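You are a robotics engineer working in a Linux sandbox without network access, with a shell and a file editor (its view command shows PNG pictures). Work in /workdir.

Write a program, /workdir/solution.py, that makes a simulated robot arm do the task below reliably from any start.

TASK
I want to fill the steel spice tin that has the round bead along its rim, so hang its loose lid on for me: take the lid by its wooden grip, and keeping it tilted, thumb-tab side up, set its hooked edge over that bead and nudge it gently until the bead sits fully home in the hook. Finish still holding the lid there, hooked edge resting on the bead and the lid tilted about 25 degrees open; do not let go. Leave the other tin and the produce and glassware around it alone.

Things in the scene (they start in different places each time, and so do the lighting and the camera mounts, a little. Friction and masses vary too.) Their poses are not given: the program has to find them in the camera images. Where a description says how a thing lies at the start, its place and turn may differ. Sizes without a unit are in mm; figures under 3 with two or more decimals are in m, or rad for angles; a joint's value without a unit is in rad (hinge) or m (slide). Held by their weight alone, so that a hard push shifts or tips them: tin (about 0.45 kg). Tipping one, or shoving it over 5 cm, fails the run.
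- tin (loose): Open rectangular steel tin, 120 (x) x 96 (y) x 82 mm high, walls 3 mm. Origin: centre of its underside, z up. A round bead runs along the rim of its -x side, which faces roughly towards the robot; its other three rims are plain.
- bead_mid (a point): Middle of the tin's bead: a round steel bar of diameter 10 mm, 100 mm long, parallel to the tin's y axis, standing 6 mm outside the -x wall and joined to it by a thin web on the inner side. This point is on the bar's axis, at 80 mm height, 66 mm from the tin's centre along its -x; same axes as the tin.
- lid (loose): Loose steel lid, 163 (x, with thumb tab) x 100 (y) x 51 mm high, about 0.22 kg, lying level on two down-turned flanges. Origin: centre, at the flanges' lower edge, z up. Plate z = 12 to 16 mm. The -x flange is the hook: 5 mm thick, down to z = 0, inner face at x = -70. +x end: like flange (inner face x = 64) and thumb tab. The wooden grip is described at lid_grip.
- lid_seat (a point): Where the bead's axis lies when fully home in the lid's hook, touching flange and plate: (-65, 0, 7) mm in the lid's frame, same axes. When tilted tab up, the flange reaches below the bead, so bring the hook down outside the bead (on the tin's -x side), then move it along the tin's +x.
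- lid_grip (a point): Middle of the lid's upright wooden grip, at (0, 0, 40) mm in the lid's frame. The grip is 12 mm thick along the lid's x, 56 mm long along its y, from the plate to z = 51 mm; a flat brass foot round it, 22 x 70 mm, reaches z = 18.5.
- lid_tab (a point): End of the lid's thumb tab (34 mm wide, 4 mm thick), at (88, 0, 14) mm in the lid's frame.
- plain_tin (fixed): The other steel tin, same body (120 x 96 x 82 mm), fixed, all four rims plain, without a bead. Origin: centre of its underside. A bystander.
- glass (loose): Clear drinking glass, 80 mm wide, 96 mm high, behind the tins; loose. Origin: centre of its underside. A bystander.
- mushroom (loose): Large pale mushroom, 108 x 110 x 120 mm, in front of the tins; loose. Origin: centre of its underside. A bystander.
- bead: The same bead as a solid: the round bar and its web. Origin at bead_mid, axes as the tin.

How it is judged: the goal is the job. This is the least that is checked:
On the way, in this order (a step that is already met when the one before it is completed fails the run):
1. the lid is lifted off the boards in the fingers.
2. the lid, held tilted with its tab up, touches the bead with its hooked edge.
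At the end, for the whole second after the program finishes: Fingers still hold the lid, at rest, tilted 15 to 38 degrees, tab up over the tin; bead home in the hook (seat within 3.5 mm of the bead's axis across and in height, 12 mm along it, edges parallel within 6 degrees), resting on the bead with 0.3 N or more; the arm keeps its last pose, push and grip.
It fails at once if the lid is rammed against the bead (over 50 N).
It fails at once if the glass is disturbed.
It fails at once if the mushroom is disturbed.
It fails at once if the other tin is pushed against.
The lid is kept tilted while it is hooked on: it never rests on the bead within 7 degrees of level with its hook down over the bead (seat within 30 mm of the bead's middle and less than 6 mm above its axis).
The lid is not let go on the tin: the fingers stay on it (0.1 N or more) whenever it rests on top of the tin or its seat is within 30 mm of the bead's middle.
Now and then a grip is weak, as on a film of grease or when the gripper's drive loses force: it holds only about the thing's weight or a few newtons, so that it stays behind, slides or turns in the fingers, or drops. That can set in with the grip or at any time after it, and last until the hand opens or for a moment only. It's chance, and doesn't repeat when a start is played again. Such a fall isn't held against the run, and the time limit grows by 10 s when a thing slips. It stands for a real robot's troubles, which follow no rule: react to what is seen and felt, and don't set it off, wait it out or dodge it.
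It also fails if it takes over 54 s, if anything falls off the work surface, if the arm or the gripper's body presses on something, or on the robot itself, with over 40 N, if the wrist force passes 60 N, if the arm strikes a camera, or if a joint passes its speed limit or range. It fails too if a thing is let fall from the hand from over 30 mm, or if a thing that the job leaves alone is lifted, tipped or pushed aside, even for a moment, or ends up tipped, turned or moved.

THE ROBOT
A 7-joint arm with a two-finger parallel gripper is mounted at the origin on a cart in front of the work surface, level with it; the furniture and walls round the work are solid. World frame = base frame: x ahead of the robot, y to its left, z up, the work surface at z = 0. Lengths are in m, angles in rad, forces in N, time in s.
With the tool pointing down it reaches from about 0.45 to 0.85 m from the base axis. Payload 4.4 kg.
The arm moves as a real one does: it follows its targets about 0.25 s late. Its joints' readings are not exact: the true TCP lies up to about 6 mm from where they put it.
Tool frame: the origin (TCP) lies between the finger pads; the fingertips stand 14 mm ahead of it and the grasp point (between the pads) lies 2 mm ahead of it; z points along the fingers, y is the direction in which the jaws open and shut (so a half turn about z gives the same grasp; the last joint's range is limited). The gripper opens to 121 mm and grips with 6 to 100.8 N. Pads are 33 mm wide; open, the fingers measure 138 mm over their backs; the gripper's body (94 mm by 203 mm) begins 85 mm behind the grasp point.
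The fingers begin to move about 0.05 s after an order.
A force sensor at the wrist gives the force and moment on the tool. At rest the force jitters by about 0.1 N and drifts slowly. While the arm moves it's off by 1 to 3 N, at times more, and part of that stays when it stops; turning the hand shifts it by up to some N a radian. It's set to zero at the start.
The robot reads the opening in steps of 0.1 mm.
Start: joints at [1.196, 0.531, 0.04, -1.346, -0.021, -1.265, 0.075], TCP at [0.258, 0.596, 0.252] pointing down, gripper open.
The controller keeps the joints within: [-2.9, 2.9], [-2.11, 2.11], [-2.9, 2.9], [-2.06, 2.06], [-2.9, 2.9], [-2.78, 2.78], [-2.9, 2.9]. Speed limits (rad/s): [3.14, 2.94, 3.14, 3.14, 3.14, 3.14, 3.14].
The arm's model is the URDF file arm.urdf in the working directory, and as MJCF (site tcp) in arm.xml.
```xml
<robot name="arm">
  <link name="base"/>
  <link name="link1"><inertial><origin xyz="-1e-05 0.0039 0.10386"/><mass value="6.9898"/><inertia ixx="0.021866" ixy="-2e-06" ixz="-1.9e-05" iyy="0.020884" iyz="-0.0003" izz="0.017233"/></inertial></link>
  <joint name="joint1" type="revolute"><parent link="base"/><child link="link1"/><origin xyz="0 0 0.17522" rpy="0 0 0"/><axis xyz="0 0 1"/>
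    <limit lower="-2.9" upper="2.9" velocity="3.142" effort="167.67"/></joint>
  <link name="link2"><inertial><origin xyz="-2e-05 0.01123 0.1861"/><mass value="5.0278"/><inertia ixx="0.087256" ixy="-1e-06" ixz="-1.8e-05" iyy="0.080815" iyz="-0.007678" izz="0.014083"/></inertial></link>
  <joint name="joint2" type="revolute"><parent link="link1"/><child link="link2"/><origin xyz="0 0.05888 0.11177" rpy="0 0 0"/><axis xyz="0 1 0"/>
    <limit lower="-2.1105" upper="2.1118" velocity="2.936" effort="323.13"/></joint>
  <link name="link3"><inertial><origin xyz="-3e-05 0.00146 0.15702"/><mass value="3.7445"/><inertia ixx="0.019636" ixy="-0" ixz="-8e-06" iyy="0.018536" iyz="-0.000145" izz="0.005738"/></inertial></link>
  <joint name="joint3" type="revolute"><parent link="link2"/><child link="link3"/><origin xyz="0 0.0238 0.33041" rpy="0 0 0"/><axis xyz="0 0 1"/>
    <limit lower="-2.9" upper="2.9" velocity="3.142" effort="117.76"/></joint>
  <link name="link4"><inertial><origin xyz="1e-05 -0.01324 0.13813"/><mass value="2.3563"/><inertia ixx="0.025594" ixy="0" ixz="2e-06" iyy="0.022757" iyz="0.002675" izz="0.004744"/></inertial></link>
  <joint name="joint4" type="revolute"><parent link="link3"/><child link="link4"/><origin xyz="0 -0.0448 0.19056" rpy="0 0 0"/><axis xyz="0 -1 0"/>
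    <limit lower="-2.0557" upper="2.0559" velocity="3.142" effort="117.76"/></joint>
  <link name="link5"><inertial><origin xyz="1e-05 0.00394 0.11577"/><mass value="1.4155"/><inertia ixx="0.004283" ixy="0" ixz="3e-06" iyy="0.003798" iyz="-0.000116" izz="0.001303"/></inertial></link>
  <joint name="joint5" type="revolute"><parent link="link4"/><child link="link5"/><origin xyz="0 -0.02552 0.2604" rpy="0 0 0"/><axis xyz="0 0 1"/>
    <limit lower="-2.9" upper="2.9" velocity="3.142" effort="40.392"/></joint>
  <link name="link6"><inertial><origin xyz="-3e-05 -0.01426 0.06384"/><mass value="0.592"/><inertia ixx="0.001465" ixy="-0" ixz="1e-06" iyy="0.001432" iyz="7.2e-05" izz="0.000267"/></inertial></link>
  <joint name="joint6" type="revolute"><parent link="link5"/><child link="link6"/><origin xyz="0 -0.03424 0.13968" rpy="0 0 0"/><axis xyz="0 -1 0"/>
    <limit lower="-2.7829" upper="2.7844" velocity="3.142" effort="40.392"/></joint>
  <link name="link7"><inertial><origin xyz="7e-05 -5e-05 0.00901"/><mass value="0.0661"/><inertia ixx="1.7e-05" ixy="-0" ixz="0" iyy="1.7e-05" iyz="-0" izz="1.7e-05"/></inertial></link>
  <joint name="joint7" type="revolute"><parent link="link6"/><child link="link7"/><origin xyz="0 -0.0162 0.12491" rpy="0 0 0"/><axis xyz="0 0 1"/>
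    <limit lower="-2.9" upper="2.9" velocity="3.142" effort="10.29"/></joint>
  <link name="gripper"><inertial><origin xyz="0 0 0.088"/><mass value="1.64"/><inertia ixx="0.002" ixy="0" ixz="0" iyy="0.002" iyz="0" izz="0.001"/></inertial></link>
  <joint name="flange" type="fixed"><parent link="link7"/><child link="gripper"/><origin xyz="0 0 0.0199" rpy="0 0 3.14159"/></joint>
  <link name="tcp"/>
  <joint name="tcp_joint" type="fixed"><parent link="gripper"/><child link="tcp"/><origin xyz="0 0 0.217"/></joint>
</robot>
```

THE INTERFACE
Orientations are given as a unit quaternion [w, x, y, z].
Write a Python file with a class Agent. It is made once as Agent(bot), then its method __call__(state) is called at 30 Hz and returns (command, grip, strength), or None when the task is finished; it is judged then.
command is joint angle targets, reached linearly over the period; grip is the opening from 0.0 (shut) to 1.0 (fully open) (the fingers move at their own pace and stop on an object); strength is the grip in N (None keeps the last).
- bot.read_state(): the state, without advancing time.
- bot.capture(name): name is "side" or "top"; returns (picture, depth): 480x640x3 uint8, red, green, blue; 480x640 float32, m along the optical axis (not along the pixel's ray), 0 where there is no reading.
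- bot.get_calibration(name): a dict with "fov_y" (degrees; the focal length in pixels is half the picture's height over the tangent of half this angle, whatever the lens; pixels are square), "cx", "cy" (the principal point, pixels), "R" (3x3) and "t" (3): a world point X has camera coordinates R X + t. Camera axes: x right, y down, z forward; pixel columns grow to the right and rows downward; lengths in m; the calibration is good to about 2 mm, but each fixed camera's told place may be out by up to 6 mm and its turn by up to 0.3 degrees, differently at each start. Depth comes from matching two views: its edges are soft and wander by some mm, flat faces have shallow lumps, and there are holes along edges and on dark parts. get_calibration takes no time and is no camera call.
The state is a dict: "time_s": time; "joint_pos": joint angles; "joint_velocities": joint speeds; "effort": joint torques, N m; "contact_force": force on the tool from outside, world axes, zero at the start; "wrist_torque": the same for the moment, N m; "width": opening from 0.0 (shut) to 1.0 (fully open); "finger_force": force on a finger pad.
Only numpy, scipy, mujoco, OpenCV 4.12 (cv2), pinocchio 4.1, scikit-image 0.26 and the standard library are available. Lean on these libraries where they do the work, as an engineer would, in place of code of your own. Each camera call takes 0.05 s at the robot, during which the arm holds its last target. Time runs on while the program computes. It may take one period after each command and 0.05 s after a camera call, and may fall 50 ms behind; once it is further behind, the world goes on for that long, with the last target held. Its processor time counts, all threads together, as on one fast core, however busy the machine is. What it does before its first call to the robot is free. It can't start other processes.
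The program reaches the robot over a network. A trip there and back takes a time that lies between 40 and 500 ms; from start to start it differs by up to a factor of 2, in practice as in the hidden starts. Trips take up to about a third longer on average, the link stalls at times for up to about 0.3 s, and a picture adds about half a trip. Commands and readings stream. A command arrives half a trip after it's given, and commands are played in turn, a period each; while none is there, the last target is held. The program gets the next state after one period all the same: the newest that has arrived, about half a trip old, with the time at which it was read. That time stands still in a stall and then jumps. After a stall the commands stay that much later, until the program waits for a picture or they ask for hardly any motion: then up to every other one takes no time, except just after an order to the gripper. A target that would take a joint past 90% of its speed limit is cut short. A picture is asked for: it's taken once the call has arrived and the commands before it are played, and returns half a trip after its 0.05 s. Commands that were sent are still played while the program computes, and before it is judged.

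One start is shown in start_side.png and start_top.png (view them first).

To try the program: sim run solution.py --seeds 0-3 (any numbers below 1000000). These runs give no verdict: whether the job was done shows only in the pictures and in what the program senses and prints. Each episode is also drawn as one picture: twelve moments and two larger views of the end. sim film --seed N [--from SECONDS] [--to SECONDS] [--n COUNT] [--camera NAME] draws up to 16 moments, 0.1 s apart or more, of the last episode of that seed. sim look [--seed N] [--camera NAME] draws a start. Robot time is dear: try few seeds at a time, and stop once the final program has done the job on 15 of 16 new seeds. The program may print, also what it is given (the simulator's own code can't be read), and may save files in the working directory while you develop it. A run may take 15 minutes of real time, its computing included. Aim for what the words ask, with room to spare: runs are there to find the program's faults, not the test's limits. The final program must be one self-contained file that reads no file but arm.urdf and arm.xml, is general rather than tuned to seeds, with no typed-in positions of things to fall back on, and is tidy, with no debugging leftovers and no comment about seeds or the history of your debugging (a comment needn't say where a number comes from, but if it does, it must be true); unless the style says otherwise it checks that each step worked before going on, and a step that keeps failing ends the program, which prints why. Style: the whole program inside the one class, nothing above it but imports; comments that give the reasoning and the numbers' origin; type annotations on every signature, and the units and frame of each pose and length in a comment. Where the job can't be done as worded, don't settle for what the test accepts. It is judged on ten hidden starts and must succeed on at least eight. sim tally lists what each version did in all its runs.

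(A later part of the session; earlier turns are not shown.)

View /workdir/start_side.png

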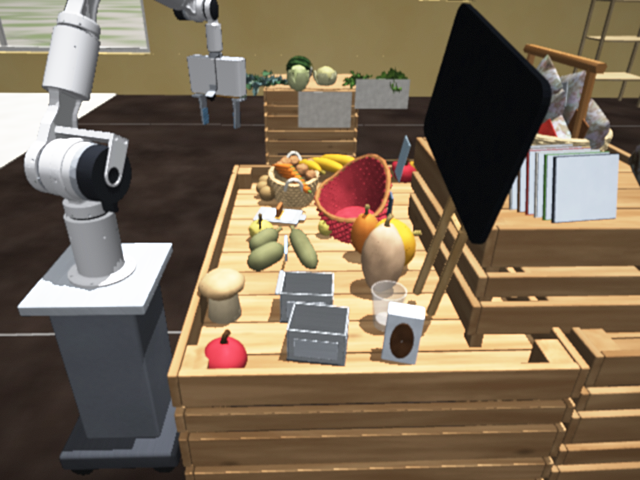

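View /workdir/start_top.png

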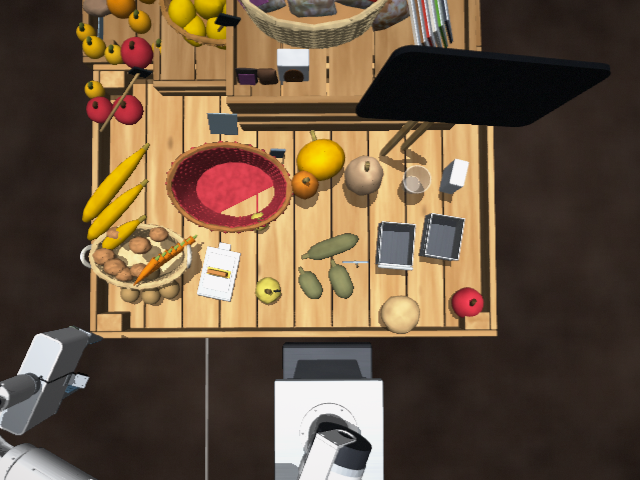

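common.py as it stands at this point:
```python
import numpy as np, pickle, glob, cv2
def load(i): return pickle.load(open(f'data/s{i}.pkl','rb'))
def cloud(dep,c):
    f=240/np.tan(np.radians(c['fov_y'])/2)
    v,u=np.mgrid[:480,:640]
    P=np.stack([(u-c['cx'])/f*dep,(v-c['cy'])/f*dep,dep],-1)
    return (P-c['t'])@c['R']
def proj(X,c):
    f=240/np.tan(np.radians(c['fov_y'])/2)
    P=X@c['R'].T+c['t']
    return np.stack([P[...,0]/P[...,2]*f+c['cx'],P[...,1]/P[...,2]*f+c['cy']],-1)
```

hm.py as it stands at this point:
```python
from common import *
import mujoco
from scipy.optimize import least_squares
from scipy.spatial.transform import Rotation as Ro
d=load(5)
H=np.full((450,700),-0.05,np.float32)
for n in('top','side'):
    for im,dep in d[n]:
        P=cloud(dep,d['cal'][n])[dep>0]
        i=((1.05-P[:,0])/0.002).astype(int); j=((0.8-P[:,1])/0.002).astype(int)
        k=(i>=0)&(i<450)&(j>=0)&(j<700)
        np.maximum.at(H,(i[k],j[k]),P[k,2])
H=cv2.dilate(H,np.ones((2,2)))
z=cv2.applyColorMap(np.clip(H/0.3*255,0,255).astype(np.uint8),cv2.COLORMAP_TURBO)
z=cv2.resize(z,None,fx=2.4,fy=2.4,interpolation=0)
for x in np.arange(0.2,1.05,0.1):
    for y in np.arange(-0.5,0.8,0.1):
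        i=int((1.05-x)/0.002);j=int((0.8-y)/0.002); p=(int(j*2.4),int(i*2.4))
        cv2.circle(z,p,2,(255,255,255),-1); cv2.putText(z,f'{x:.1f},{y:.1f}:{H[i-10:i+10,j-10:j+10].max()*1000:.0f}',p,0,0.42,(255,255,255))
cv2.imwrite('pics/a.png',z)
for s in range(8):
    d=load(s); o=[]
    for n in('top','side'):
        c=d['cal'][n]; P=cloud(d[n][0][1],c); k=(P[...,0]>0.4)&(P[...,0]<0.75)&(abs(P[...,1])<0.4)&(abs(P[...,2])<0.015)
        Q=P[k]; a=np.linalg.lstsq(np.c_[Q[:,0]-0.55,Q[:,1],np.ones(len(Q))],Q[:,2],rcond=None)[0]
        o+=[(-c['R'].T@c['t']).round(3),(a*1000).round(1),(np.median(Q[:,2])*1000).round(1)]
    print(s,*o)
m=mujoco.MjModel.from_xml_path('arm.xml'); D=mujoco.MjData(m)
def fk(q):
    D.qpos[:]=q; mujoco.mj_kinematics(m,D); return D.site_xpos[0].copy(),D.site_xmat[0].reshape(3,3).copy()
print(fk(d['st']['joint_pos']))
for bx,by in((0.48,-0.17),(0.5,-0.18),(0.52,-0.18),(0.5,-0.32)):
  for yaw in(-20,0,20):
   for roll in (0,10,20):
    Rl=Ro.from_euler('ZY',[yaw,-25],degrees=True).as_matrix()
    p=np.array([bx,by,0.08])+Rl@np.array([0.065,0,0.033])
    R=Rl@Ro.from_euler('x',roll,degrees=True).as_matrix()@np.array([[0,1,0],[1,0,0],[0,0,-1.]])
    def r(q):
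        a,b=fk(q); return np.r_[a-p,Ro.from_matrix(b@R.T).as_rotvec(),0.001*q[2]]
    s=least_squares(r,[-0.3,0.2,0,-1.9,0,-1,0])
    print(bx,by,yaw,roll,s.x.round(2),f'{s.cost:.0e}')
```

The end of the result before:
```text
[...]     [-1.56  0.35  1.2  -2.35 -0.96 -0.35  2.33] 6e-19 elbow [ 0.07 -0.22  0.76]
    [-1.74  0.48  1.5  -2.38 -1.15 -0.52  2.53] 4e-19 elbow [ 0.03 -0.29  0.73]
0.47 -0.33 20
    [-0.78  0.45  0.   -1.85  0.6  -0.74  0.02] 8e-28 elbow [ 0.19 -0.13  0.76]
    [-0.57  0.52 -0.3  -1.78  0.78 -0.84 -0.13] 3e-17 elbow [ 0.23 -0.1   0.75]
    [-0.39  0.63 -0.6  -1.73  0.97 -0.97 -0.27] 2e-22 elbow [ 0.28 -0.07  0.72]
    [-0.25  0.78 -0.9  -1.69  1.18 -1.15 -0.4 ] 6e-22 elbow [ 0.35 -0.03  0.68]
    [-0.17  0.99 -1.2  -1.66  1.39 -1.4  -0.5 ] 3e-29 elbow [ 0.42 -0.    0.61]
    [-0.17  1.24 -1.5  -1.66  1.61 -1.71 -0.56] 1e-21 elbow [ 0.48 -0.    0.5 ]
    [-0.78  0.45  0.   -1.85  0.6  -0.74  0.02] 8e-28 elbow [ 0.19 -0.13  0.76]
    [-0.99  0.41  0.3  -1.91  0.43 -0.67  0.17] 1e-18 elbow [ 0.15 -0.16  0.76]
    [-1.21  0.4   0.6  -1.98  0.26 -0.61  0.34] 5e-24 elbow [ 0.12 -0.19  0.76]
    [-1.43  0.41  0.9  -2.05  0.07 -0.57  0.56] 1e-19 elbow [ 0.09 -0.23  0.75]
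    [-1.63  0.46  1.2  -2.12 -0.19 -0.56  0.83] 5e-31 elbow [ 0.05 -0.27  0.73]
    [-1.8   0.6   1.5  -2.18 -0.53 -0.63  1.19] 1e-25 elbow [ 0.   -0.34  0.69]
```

```bash
cd /workdir; cat > per.py <<'E'
from common import *
import time
from scipy.optimize import minimize
from scipy.ndimage import map_coordinates
from scipy.spatial.transform import Rotation as Ro
def pose(p,rv=(0,0,0)):
    T=np.eye(4);T[:3,:3]=Ro.from_rotvec(rv).as_matrix();T[:3,3]=p;return T
def ap(T,P): return P@T[:3,:3].T+T[:3,3]
def view(d,n,k=0):
    im,dep=d[n][k]; c=d['cal'][n]; P=cloud(dep,c); im=im.astype(np.float32)
    b=(dep>0)&(abs(P[...,2])<0.01)
    r=np.median(im[b,2]/np.maximum(im[b,0],1))
    S=(im[...,2]-r*im[...,0])
    G=np.clip(S/np.maximum((1-r)*im.max(2),20),0,1)
    return dict(c=c,S=cv2.GaussianBlur(S,(0,0),0.6),G=G,Z=np.where(dep>0,P[...,2],np.nan).astype(np.float32),im=im,r=r)
st=0.003
xs=np.arange(0.25,0.9,st); ys=np.arange(-0.6,0.6,st)
def rect(v,img,z):
    X,Y=np.meshgrid(xs,ys,indexing='ij'); uv=proj(np.dstack([X,Y,X*0+z]),v['c']).astype(np.float32)
    return cv2.remap(img,uv,None,cv2.INTER_LINEAR)
def search(layers,yaws):
    g=np.arange(-36,37)*st; X,Y=np.meshgrid(g,g,indexing='ij')
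    out=[]
    for a in yaws:
        x=X*np.cos(a)+Y*np.sin(a); y=-X*np.sin(a)+Y*np.cos(a)
        out.append(sum(cv2.filter2D(im,-1,f(x,y).astype(np.float32)) for im,f in layers))
    return np.array(out)
def box(x,y,x0,x1,h,m=0): return (x>x0-m)&(x<x1+m)&(abs(y)<h+m)
def nz(m): return m/m.sum()
def lidk(x,y):
    ins=box(x,y,-.075,.069,.05)|box(x,y,0,.088,.017); out=(box(x,y,-.075,.088,.05,.012))&~ins
    return nz(ins&~box(x,y,-.011,.011,.035))-nz(out)
def edge(a,b,out,d=0.002,step=0.003):
    a,b,out=map(np.array,(a,b,out)); n=int(np.linalg.norm(b-a)/step); P=a+(b-a)*((np.arange(n)+.5)/n)[:,None]
    return np.r_[np.c_[P-d*out,np.ones(n)],np.c_[P+d*out,-np.ones(n)]]
def ridge(a,b,out,d=0.004):
    a,b,out=map(np.array,(a,b,out))
    return np.r_[edge(a+out*d/2,b+out*d/2,out,d/2),edge(a-out*d/2,b-out*d/2,-out,d/2)]
z=.016
LID=np.vstack([edge((-.075,-.05,z),(-.075,.05,z),(-1,0,0))]+[e for s in(-1,1) for e in(edge((-.075,s*.05,z),(.069,s*.05,z),(0,s,0)),edge((.069,s*.017,z),(.069,s*.05,z),(1,0,0)),edge((.069,s*.017,z),(.088,s*.017,z),(0,s,0)))]+[edge((.088,-.017,z),(.088,.017,z),(1,0,0))])
z=.082
RIM=np.vstack([ridge((.0585,-.046,z),(.0585,.046,z),(1,0,0))]+[ridge((-.055,s*.0465,z),(.058,s*.0465,z),(0,s,0)) for s in(-1,1)])
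PLAIN=np.r_[RIM,ridge((-.0585,-.046,z),(-.0585,.046,z),(1,0,0))]
BEAD=np.r_[RIM,edge((-.057,-.045,z),(-.057,.045,z),(1,0,0)),edge((-.071,-.05,.08),(-.071,.05,.08),(-1,0,0))]
def samp(v,P,key='S'):
    uv=proj(P,v['c']); return map_coordinates(v[key],[uv[:,1],uv[:,0]],order=1)
def fit(v,T,M):
    def mk(x): return T@pose((x[0]*1e-3,x[1]*1e-3,0),(0,0,np.radians(x[2])))
    def f(x): return -np.mean(samp(v,ap(mk(x),M[:,:3]))*M[:,3])
    r=minimize(f,np.zeros(3),method='Nelder-Mead',options=dict(initial_simplex=np.r_[np.zeros((1,3)),3*np.eye(3)],xatol=.05,fatol=.01))
    return mk(r.x),-r.fun,r.x
def draw(v,T,M,im,k,off):
    for p,w in zip(proj(ap(T,M[:,:3]),v['c']),M[:,3]):
        cv2.circle(im,tuple(np.round((p-off+.5)*k-.5).astype(int)),1,(255,0,0) if w>0 else (0,0,255),-1)
if __name__=='__main__':
  outs=[]
  for s in range(8):
    d=load(s); t0=time.process_time(); v=view(d,'top'); w=view(d,'side')
    Z=np.nan_to_num(v['Z'],nan=0.04)
    yaws=np.radians(np.arange(0,360,6))
    sc=search([(rect(v,v['G']*(Z<0.05)*(Z>-0.01),.016),lidk)],yaws); k,i,j=np.unravel_index(sc.argmax(),sc.shape)
    T,f,x=fit(v,pose((xs[i],ys[j],0),(0,0,yaws[k])),LID)
    print(s,'r',v['r'].round(2),'lid',sc.max().round(2),sc[(k+30)%60].max().round(2),T[:2,3].round(4),np.degrees(np.arctan2(T[1,0],T[0,0])).round(1),round(f,1),x.round(1))
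    im=cv2.resize(d['top'][0][0][190:330,180:490],None,fx=3,fy=3,interpolation=cv2.INTER_CUBIC); draw(v,T,LID,im,3,np.array([180,190]))
    yaws=np.radians(np.arange(-45,46,3))
    def ring(x,y): return nz(box(x,y,-.06,.06,.048,.002)&~box(x,y,-.06,.06,.048,-.006))-nz(box(x,y,-.06,.06,.048,-.02))
    def fill(x,y): return nz(box(x,y,-.06,.06,.048))
    sc=search([(rect(v,np.clip(Z,0,.082)/.082,.082),ring),(rect(v,v['G']*(Z>-0.01)*(Z<.1),.082),fill)],yaws)
    for t in range(3):
        k,i,j=np.unravel_index(sc.argmax(),sc.shape); m=sc.max(); sc[:,max(i-25,0):i+25,max(j-25,0):j+25]=0
        if t==2: print('   third',m); break
        T0=pose((xs[i],ys[j],0),(0,0,yaws[k]))
        a=fit(v,T0,PLAIN); b=fit(v,T0,BEAD)
        T=b[0]; P=np.c_[np.full(20,-.066),np.linspace(-.04,.04,20),np.full(20,.084)]
        be=samp(v,ap(T,P)).mean()
        T=b[0] if be>50 else a[0];M=BEAD if be>50 else PLAIN
        print('   tin',m.round(2),T[:2,3].round(4),np.degrees(np.arctan2(T[1,0],T[0,0])).round(1),'plain %.1f bead %.1f'%(a[1],b[1]),be.round(0),(b if be>50 else a)[2].round(1),'side',fit(w,T,M)[1:])
        draw(v,T,M,im,3,np.array([180,190]))
    outs.append(im); print('   t',time.process_time()-t0)
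  cv2.imwrite('pics/a.png',np.vstack([np.hstack(outs[i:i+2]) for i in range(0,8,2)])[...,::-1])
E
python per.py
```

View /workdir/pics/a.png

```text
0 r 0.52 lid 0.86 0.77 [0.43   0.2956] 156.7 33.5 [ 0.7 -1.4  0.7]
   tin 1.56 [ 0.5384 -0.1918] -15.7 plain 12.8 bead 17.3 109.0 [ 4.1 -1.6  2.3] side (np.float64(9.46290206997157), array([-3.96122968, -4.30058886,  0.38964719]))
   tin 1.51 [ 0.5474 -0.3205] 7.4 plain 7.1 bead 3.8 -4.0 [0.7 3.5 1.4] side (np.float64(2.4434677468362582), array([12.91585413, -9.38012402, -0.16103693]))
   third 0.7520872
   t 0.7305963930000001
1 r 0.49 lid 0.85 0.75 [0.412 0.305] -6.8 31.5 [ 0.1 -1.  -0.8]
   tin 1.59 [ 0.5594 -0.3448] 14.7 plain 5.5 bead 9.3 98.0 [ 1.2  2.9 -0.3] side (np.float64(6.544718757766639), array([  3.55181066, -10.98513127,  -1.82704592]))
   tin 1.46 [ 0.5738 -0.1747] -3.4 plain 7.5 bead 4.5 3.0 [-0.5  5.3 -0.4] side (np.float64(0.2526794934763448), array([-3.58012376, -1.703963  , -2.03292507]))
   third 0.7303714
   t 0.6575091339999999
2 r 0.52 lid 0.84 0.76 [0.4344 0.2908] 32.6 31.3 [ 1.1 -0.8  2.6]
   tin 1.57 [ 0.5806 -0.3128] -13.8 plain 7.0 bead 6.3 38.0 [2.1 6.  1.2] side (np.float64(5.0900300467637045), array([-2.45749294,  4.31403956,  0.71902195]))
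   tin 1.57 [ 0.5579 -0.1837] -13.2 plain 12.5 bead 17.0 107.0 [ 2.6 -3.2 -1.2] side (np.float64(8.677248720753237), array([-3.51249229,  2.56505764,  1.09803884]))
   third 0.7527386
   t 0.6960111589999998
3 r 0.53 lid 0.84 0.76 [0.4855 0.2792] 178.0 33.0 [-1.5 -0.2 -2. ]
   tin 1.6 [ 0.5575 -0.3521] 3.0 plain 12.5 bead 16.8 103.0 [ 4.3 -4.3 -0. ] side (np.float64(12.398568102189536), array([ 2.4353825 ,  1.13428151, -0.33404264]))
   tin 1.49 [ 0.5578 -0.1993] -10.6 plain 6.3 bead 11.3 4.0 [ 1.5  2.  -1.6] side (np.float64(8.26629714667797), array([ 3.52947395, -9.34836233,  0.14673171]))
   third 0.80154485
   t 0.6547132050000002
4 r 0.55 lid 0.84 0.76 [0.4365 0.3049] 162.0 33.1 [-0.9  0.9  0. ]
   tin 1.61 [ 0.5868 -0.2037] -13.8 plain 12.7 bead 16.8 108.0 [ 4.4 -1.6  1.2] side (np.float64(12.022447398227959), array([ 6.17518505, -7.28161684,  0.97960165]))
   tin 1.54 [ 0.567  -0.3504] -10.6 plain 6.3 bead 4.0 8.0 [1.8 1.  1.4] side (np.float64(0.5848766589787469), array([-6.20798225,  6.68097923, -1.426097  ]))
   third 0.7340745
   t 0.6495350690000001
5 r 0.53 lid 0.83 0.77 [0.5214 0.2898] -106.0 33.5 [ 1.7 -1.2  2. ]
   tin 1.61 [ 0.5412 -0.3322] -7.1 plain 14.4 bead 10.0 95.0 [ 4.5 10.7  1.9] side (np.float64(9.864097603077818), array([-0.83916525, -1.72798383,  1.20590639]))
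   tin 1.46 [ 0.5843 -0.1827] -14.7 plain 14.5 bead 12.3 19.0 [ 2.  -2.3  0.3] side (np.float64(8.828590345916464), array([-1.38043031,  1.36935387,  0.31082922]))
   third 0.9171752
   t 0.6902531020000007
6 r 0.53 lid 0.85 0.76 [0.4211 0.2602] -19.5 30.3 [ 0.3 -0.7 -1.5]
   tin 1.46 [ 0.5592 -0.1946] -3.9 plain 11.9 bead 16.1 105.0 [ 3.4 -2.4 -0.9] side (np.float64(11.254028224197262), array([ 2.62076498,  6.20015381, -0.16436381]))
   tin 1.46 [ 0.5877 -0.3255] -5.1 plain 6.2 bead 4.7 16.0 [0.9 7.6 0.9] side (np.float64(10.329296325569722), array([ 1.96654584, -6.20022264, -0.61119279]))
   third 0.7671478
   t 0.7012815879999996
7 r 0.51 lid 0.86 0.77 [0.4418 0.2749] -9.6 33.4 [ 0.  -1.1  2.4]
   tin 1.62 [ 0.5485 -0.335 ] -8.7 plain 11.8 bead 15.7 99.0 [ 5.2 -4.2  0.3] side (np.float64(1.9807774900730246), array([2.89777516, 0.50327685, 1.46629516]))
   tin 1.44 [ 0.5658 -0.167 ] 10.3 plain 7.5 bead 4.5 -3.0 [1.5 3.8 1.3] side (np.float64(1.3769747682694178), array([ 6.91528647, -8.02570547,  0.99210375]))
   third 0.76511854
   t 0.6924400429999995
```

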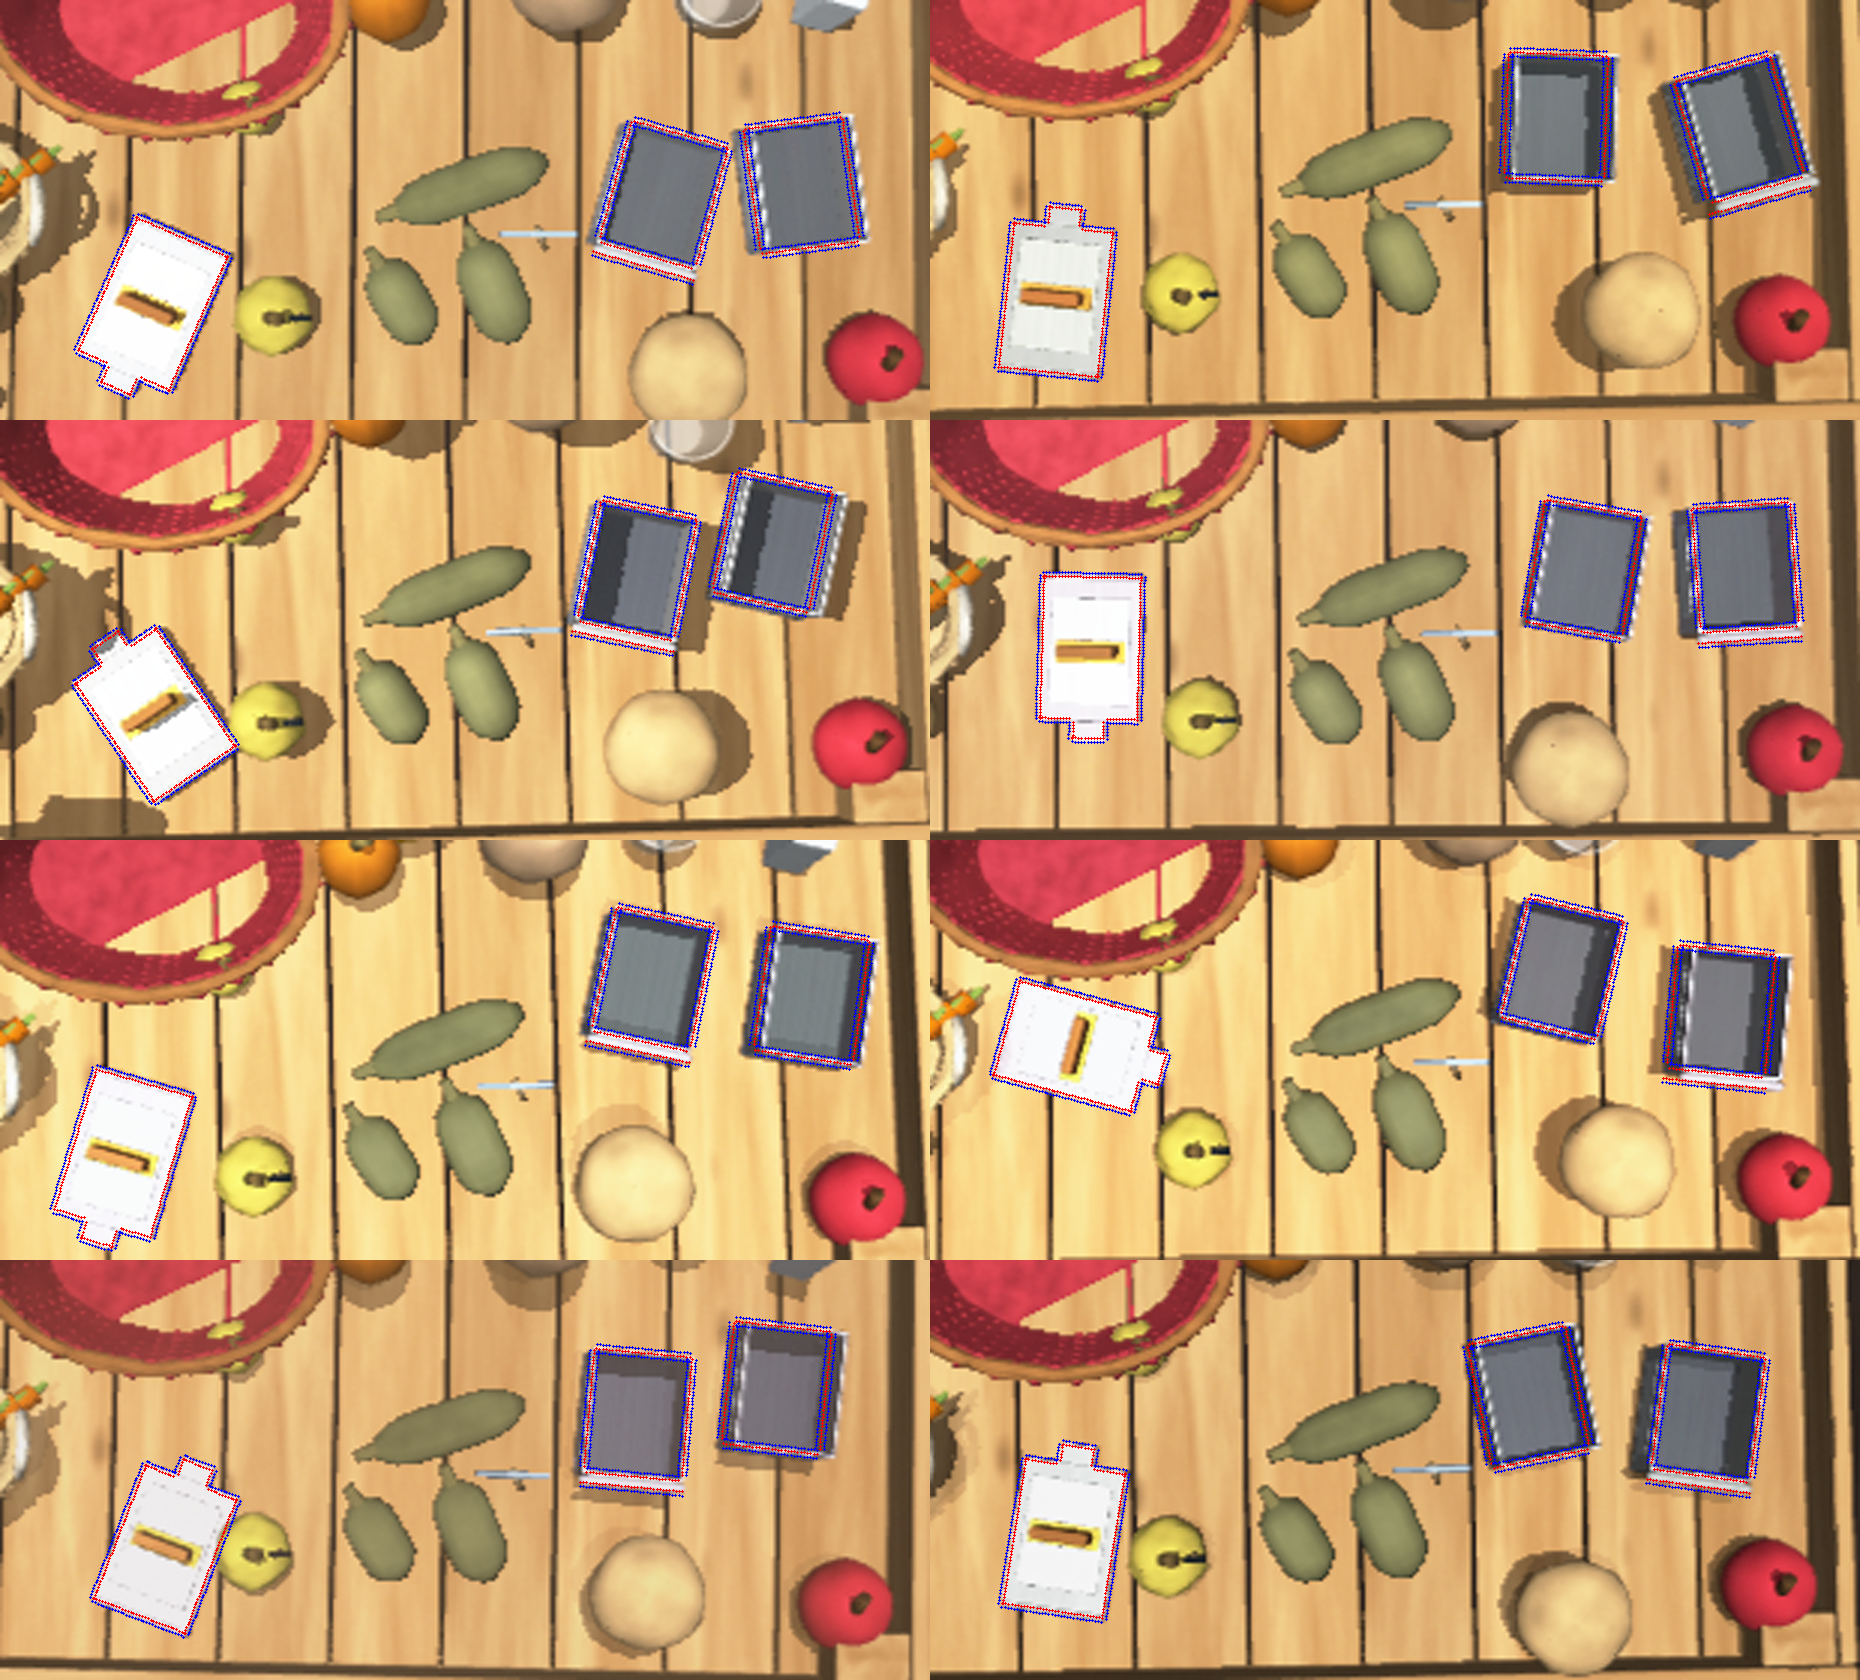

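```bash
cd /workdir; python - <<'E'
s=open('per.py').read()
s=s.replace("""    r=minimize(f,np.zeros(3),method='Nelder-Mead',options=dict(initial_simplex=np.r_[np.zeros((1,3)),3*np.eye(3)],xatol=.05,fatol=.01))""",
"""    g=np.arange(-12,12.1,1.5); O=np.array([(a,b,0) for a in g for b in g]); best=(-1e9,None)
    for y in(-3,-1.5,0,1.5,3):
        P=ap(mk((0,0,y)),M[:,:3])[None]+(O*1e-3@T[:3,:3].T)[:,None]
        sc=(samp(v,P.reshape(-1,3)).reshape(len(O),-1)*M[:,3]).mean(1)
        if sc.max()>best[0]: best=(sc.max(),O[sc.argmax()]+(0,0,y))
    r=minimize(f,best[1],method='Nelder-Mead',options=dict(initial_simplex=best[1]+np.r_[np.zeros((1,3)),np.eye(3)],xatol=.05,fatol=.01))""")
open('per.py','w').write(s)
E
python per.py | grep -v third
cat common.py > t1.py; sed -n '2,/^if __name__/p' per.py | sed '$d' >> t1.py; cat >> t1.py <<'E'
import mujoco
from scipy.optimize import least_squares
class Agent:
    def __init__(s,bot):
        s.bot=bot; s.m=mujoco.MjModel.from_xml_path('arm.xml'); s.D=mujoco.MjData(s.m); s.g=s.run(); s.grip=1.;s.N=50.; s.log=[]; s.shots=[]; s.tag=''
    def __call__(s,st):
        s.st=st
        try: next(s.g)
        except StopIteration:
            pickle.dump(dict(log=s.log,shots=s.shots,cal=s.cal,tin=s.tin,lid=s.lid,H=s.H),open('data/t_%.4f.pkl'%s.cal['top']['t'][0],'wb')); return None
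        s.log.append((st,s.q.copy(),s.tag)); return s.q,s.grip,s.N
    def fk(s,q):
        s.D.qpos[:]=q; mujoco.mj_kinematics(s.m,s.D); T=np.eye(4); T[:3,3]=s.D.site_xpos[0]; T[:3,:3]=s.D.site_xmat[0].reshape(3,3); return T
    def ik(s,T,q):
        q=q.copy(); J=np.zeros((7,7)); J[6,2]=1
        for i in range(50):
            A=s.fk(q); mujoco.mj_comPos(s.m,s.D); mujoco.mj_jacSite(s.m,s.D,J[:3],J[3:6],0)
            e=np.r_[T[:3,3]-A[:3,3],Ro.from_matrix(T[:3,:3]@A[:3,:3].T).as_rotvec(),-0.9-q[2]]
            if abs(e).max()<1e-6: break
            dq=np.linalg.solve(J,e); q+=dq/max(1,abs(dq).max()/.3)
        return q
    def wait(s,t):
        for i in range(int(t*30)): yield
    def joint(s,q,t):
        q0=s.q; n=int(t*30)
        for i in range(1,n+1):
            u=i/n; s.q=q0+(q-q0)*u**3*(10-15*u+6*u*u); yield
    def line(s,T,t):
        A=s.fk(s.q); n=int(t*30); rv=Ro.from_matrix(T[:3,:3]@A[:3,:3].T).as_rotvec()
        for i in range(1,n+1):
            u=i/n; u=u**3*(10-15*u+6*u*u); B=pose(A[:3,3]+(T[:3,3]-A[:3,3])*u,rv*u); B[:3,:3]=B[:3,:3]@A[:3,:3]; s.q=s.ik(B,s.q); yield
    def shot(s,tag):
        d={n:[s.bot.capture(n)] for n in('top','side')}; d['cal']=s.cal; d['st']=s.bot.read_state(); d['tag']=tag; s.shots.append(d); return d
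    def F(s,n): return np.mean([l[0]['contact_force'] for l in s.log[-n:]],0)
    def creep(s,dirn,v,dist,thr):
        A=s.fk(s.q); F0=s.F(8); x=0
        while x<dist and -(s.F(2)-F0)@dirn<thr:
            x+=v/30; s.q=s.ik(pose(dirn*x)@A,s.q); yield
        print(s.tag,x,s.F(2)-F0)
    def run(s):
        s.q=s.st['joint_pos'].copy(); s.cal={n:s.bot.get_calibration(n) for n in('top','side')}
        d=s.shot('start'); v=view(d,'top'); Z=np.nan_to_num(v['Z'],nan=0.04)
        yaws=np.radians(np.arange(0,360,6))
        sc=search([(rect(v,v['G']*(Z<0.05)*(Z>-0.01),.016),lidk)],yaws); k,i,j=np.unravel_index(sc.argmax(),sc.shape)
        s.lid=L=fit(v,pose((xs[i],ys[j],0),(0,0,yaws[k])),LID)[0]
        yaws=np.radians(np.arange(-45,46,3))
        def ring(x,y): return nz(box(x,y,-.06,.06,.048,.002)&~box(x,y,-.06,.06,.048,-.006))-nz(box(x,y,-.06,.06,.048,-.02))
        def fill(x,y): return nz(box(x,y,-.06,.06,.048))
        sc=search([(rect(v,np.clip(Z,0,.082)/.082,.082),ring),(rect(v,v['G']*(Z>-0.01)*(Z<.1),.082),fill)],yaws); c=[]
        for t in range(2):
            k,i,j=np.unravel_index(sc.argmax(),sc.shape); sc[:,max(i-25,0):i+25,max(j-25,0):j+25]=0
            T=fit(v,pose((xs[i],ys[j],0),(0,0,yaws[k])),BEAD)[0]
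            c.append((samp(v,ap(T,np.c_[np.full(20,-.066),np.linspace(-.04,.04,20),np.full(20,.084)])).mean(),T))
        s.tin=max(c,key=lambda a:a[0])[1]
        def at(a,b): return s.tin@pose((-.066,0,.08),(0,-np.radians(25),0))@pose((.065-a,0,-.007+b))
        opts=[]
        for sg in(1,-1):
            H=pose((0,0,.041)); H[:3,:3]=[[0,sg,0],[sg,0,0],[0,0,-1]]
            qa=s.ik(pose((0,0,.16))@L@H,np.array([1.2,.5,-.9,-1.7,.5,-1,0])); qb=s.ik(pose((0,0,.09))@at(.018,.02)@H,np.array([.2,.55,-.9,-2,1.1,-.7,0]))
            for q in(qa,qb): q[6]=(q[6]+np.pi)%(2*np.pi)-np.pi
            opts.append((max(abs(qa[6]),abs(qb[6])),H,qa,qb))
        _,H,qa,qb=min(opts,key=lambda a:a[0]); s.H=H; print(qa.round(2),qb.round(2))
        s.grip=.45; s.tag='go'; yield from s.joint(qa,2.8)
        s.tag='down'; yield from s.line(pose((0,0,.03))@L@H,1.3); yield from s.wait(.5); s.shot('pre')
        yield from s.line(L@H,.8); yield from s.wait(.5)
        s.tag='close'; s.grip=0; yield from s.wait(1); s.shot('closed')
        s.tag='lift'; yield from s.line(pose((0,0,.16))@L@H,1.5); yield from s.wait(.4); s.shot('lifted')
        s.tag='carry'; yield from s.joint(qb,3); yield from s.wait(.4); s.shot('high')
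        s.tag='hover'; yield from s.line(at(.018,.03)@H,1.3); yield from s.wait(.8); s.shot('hover'); yield from s.wait(.3)
        R=at(0,0)[:3,:3]
        s.tag='touch'; yield from s.creep(-R[:,2],.005,.045,1.5); s.tag='hold'; yield from s.wait(.8); s.shot('touch')
        s.tag='back'; yield from s.line(pose(R[:,2]*.003)@s.fk(s.q),.5); yield from s.wait(.7)
        s.tag='slide'; yield from s.creep(R[:,0],.005,.03,1.2); s.tag='hold'; yield from s.wait(.8); s.shot('slid')
        s.tag='press'; yield from s.creep(-R[:,2],.002,.006,3); s.tag='hold'; yield from s.wait(1); s.shot('end')
E
sim run t1.py --seeds 0,3 2>&1 | tail -40
```

```text
0 r 0.52 lid 0.86 0.77 [0.4299 0.2956] 156.7 33.5 [ 0.7 -1.5  0.7]
   tin 1.56 [ 0.5384 -0.1918] -15.7 plain 12.8 bead 17.3 109.0 [ 4.1 -1.6  2.3] side (np.float64(9.462689863799683), array([-3.96566693, -4.26029163,  0.41129711]))
   tin 1.51 [ 0.5483 -0.3283] 7.1 plain 14.3 bead 10.8 -4.0 [ 0.9 -4.4  1.1] side (np.float64(9.506646081138014), array([-4.2945464 , -1.39396275,  0.14064283]))
   t 2.0976146680000003
1 r 0.49 lid 0.85 0.75 [0.4121 0.305 ] -6.8 31.5 [ 0.2 -1.  -0.8]
   tin 1.59 [ 0.5615 -0.3529] 14.4 plain 12.5 bead 16.6 101.0 [ 1.1 -5.4 -0.6] side (np.float64(10.079374806247515), array([  3.33346414, -15.74032939,  -0.94647507]))
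   tin 1.46 [ 0.5734 -0.1835] -3.0 plain 13.8 bead 10.5 3.0 [-0.4 -3.6 -0. ] side (np.float64(7.074060620684454), array([  8.10618935, -18.300521  ,   0.57094812]))
   t 2.2794694740000003
2 r 0.52 lid 0.84 0.76 [0.4344 0.2908] 32.6 31.3 [ 1.1 -0.8  2.6]
   tin 1.57 [ 0.5777 -0.3248] -14.3 plain 12.9 bead 11.8 32.0 [ 2.5 -6.4  0.7] side (np.float64(8.329660480591789), array([-2.45452165,  2.48035929,  0.61806407]))
   tin 1.57 [ 0.5579 -0.1837] -13.2 plain 12.5 bead 17.0 107.0 [ 2.6 -3.2 -1.2] side (np.float64(8.685779023131982), array([-3.61348002,  4.43077817,  0.88055988]))
   t 2.404730433
3 r 0.53 lid 0.84 0.76 [0.4855 0.2792] 178.0 33.0 [-1.5 -0.2 -2. ]
   tin 1.6 [ 0.5575 -0.3521] 3.0 plain 12.5 bead 16.8 103.0 [ 4.3 -4.3 -0. ] side (np.float64(12.398698715926097), array([ 2.39505341,  1.11989827, -0.29935081]))
   tin 1.49 [ 0.5564 -0.2068] -10.8 plain 13.8 bead 11.3 4.0 [ 1.3 -5.7 -1.8] side (np.float64(8.266361543060794), array([ 3.49891786, -1.68903975,  0.3561492 ]))
   t 2.378345671
4 r 0.55 lid 0.84 0.76 [0.4365 0.3049] 162.1 33.1 [-0.8  0.9  0.1]
   tin 1.61 [ 0.5868 -0.2037] -13.8 plain 12.7 bead 16.8 108.0 [ 4.4 -1.7  1.2] side (np.float64(12.022460415354514), array([ 6.16453702, -7.26043755,  0.96166588]))
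   tin 1.54 [ 0.5656 -0.3584] -10.6 plain 14.8 bead 12.2 5.0 [ 2.2 -7.1  1.4] side (np.float64(13.461611218694875), array([ 7.29942316, -7.7898283 ,  0.51163583]))
   t 2.3182773250000004
5 r 0.53 lid 0.83 0.77 [0.5214 0.2898] -106.0 33.5 [ 1.7 -1.2  2. ]
   tin 1.61 [ 0.5392 -0.3477] -7.0 plain 14.4 bead 18.3 107.0 [ 5.1 -5.   2. ] side (np.float64(14.536610729579996), array([-0.57943297,  0.46177923,  0.883964  ]))
   tin 1.46 [ 0.5843 -0.1827] -14.8 plain 14.5 bead 12.3 18.0 [ 2.  -2.2  0.2] side (np.float64(8.828512331443047), array([-1.37191656,  1.35663489,  0.37426114]))
   t 2.364669578999999
6 r 0.53 lid 0.85 0.76 [0.421  0.2602] -19.5 30.3 [ 0.3 -0.7 -1.5]
   tin 1.46 [ 0.5592 -0.1945] -3.9 plain 11.8 bead 16.1 105.0 [ 3.4 -2.4 -0.9] side (np.float64(11.253282040027674), array([ 2.65373486,  6.14880403, -0.19393656]))
   tin 1.46 [ 0.5864 -0.3393] -5.3 plain 13.5 bead 11.5 12.0 [ 1.  -6.2  0.7] side (np.float64(10.330045635130867), array([ 1.995531  ,  7.58567448, -0.37954954]))
   t 2.296477726000001
7 r 0.51 lid 0.86 0.77 [0.4418 0.2749] -9.6 33.4 [ 0.  -1.2  2.4]
   tin 1.62 [ 0.5485 -0.335 ] -8.7 plain 11.8 bead 15.7 99.0 [ 5.3 -4.2  0.3] side (np.float64(12.945907011188265), array([-6.21252442,  0.45679353,  0.22430824]))
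   tin 1.44 [ 0.5675 -0.1761] 10.3 plain 14.5 bead 11.3 -2.0 [ 1.7 -5.5  1.3] side (np.float64(7.222465332097082), array([-5.84801103,  1.20885098,  0.16533888]))
   t 2.302049171
seed 0: ran (37.89 s, 0.68 s of it while the program computed)
  peaks (forces smoothed over 0.04 s; joint_speed as a share of its limit): {'wrist_N': 5.99, 'joint_speed': 0.4}
  printed:
    [ 1.22  0.68 -0.9  -1.6   0.57 -1.15 -0.98] [ 0.44  0.37 -0.9  -1.93  0.59 -0.6   1.05]
    touch 0.030999999999999937 [-0.28236352  0.45255543  1.87514456]
    slide 0.03016666666666661 [-0.68209861  0.27097364 -0.22916677]
    press 0.006066666666666655 [-0.32643953 -0.05471046  0.22400152]
seed 3: ran (34.38 s, 0.7 s of it while the program computed)
  peaks (forces smoothed over 0.04 s; joint_speed as a share of its limit): {'wrist_N': 13.41, 'joint_speed': 0.32}
  printed:
    [ 1.09  0.74 -0.9  -1.5   0.6  -1.2  -1.44] [-0.18  0.63 -0.9  -1.58  1.   -1.08  0.12]
    touch 0.030999999999999937 [-0.88054096  0.64465598  2.71893561]
    slide 0.018500000000000013 [-1.185249    0.03330492 -0.77696002]
    press 0.003600000000000001 [-0.51505812  0.61019365  3.30945536]
seed 0 drawn, picture: /workdir/pics/film_10_0.png
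seed 3 drawn, picture: /workdir/pics/film_10_3.png
2 run
```

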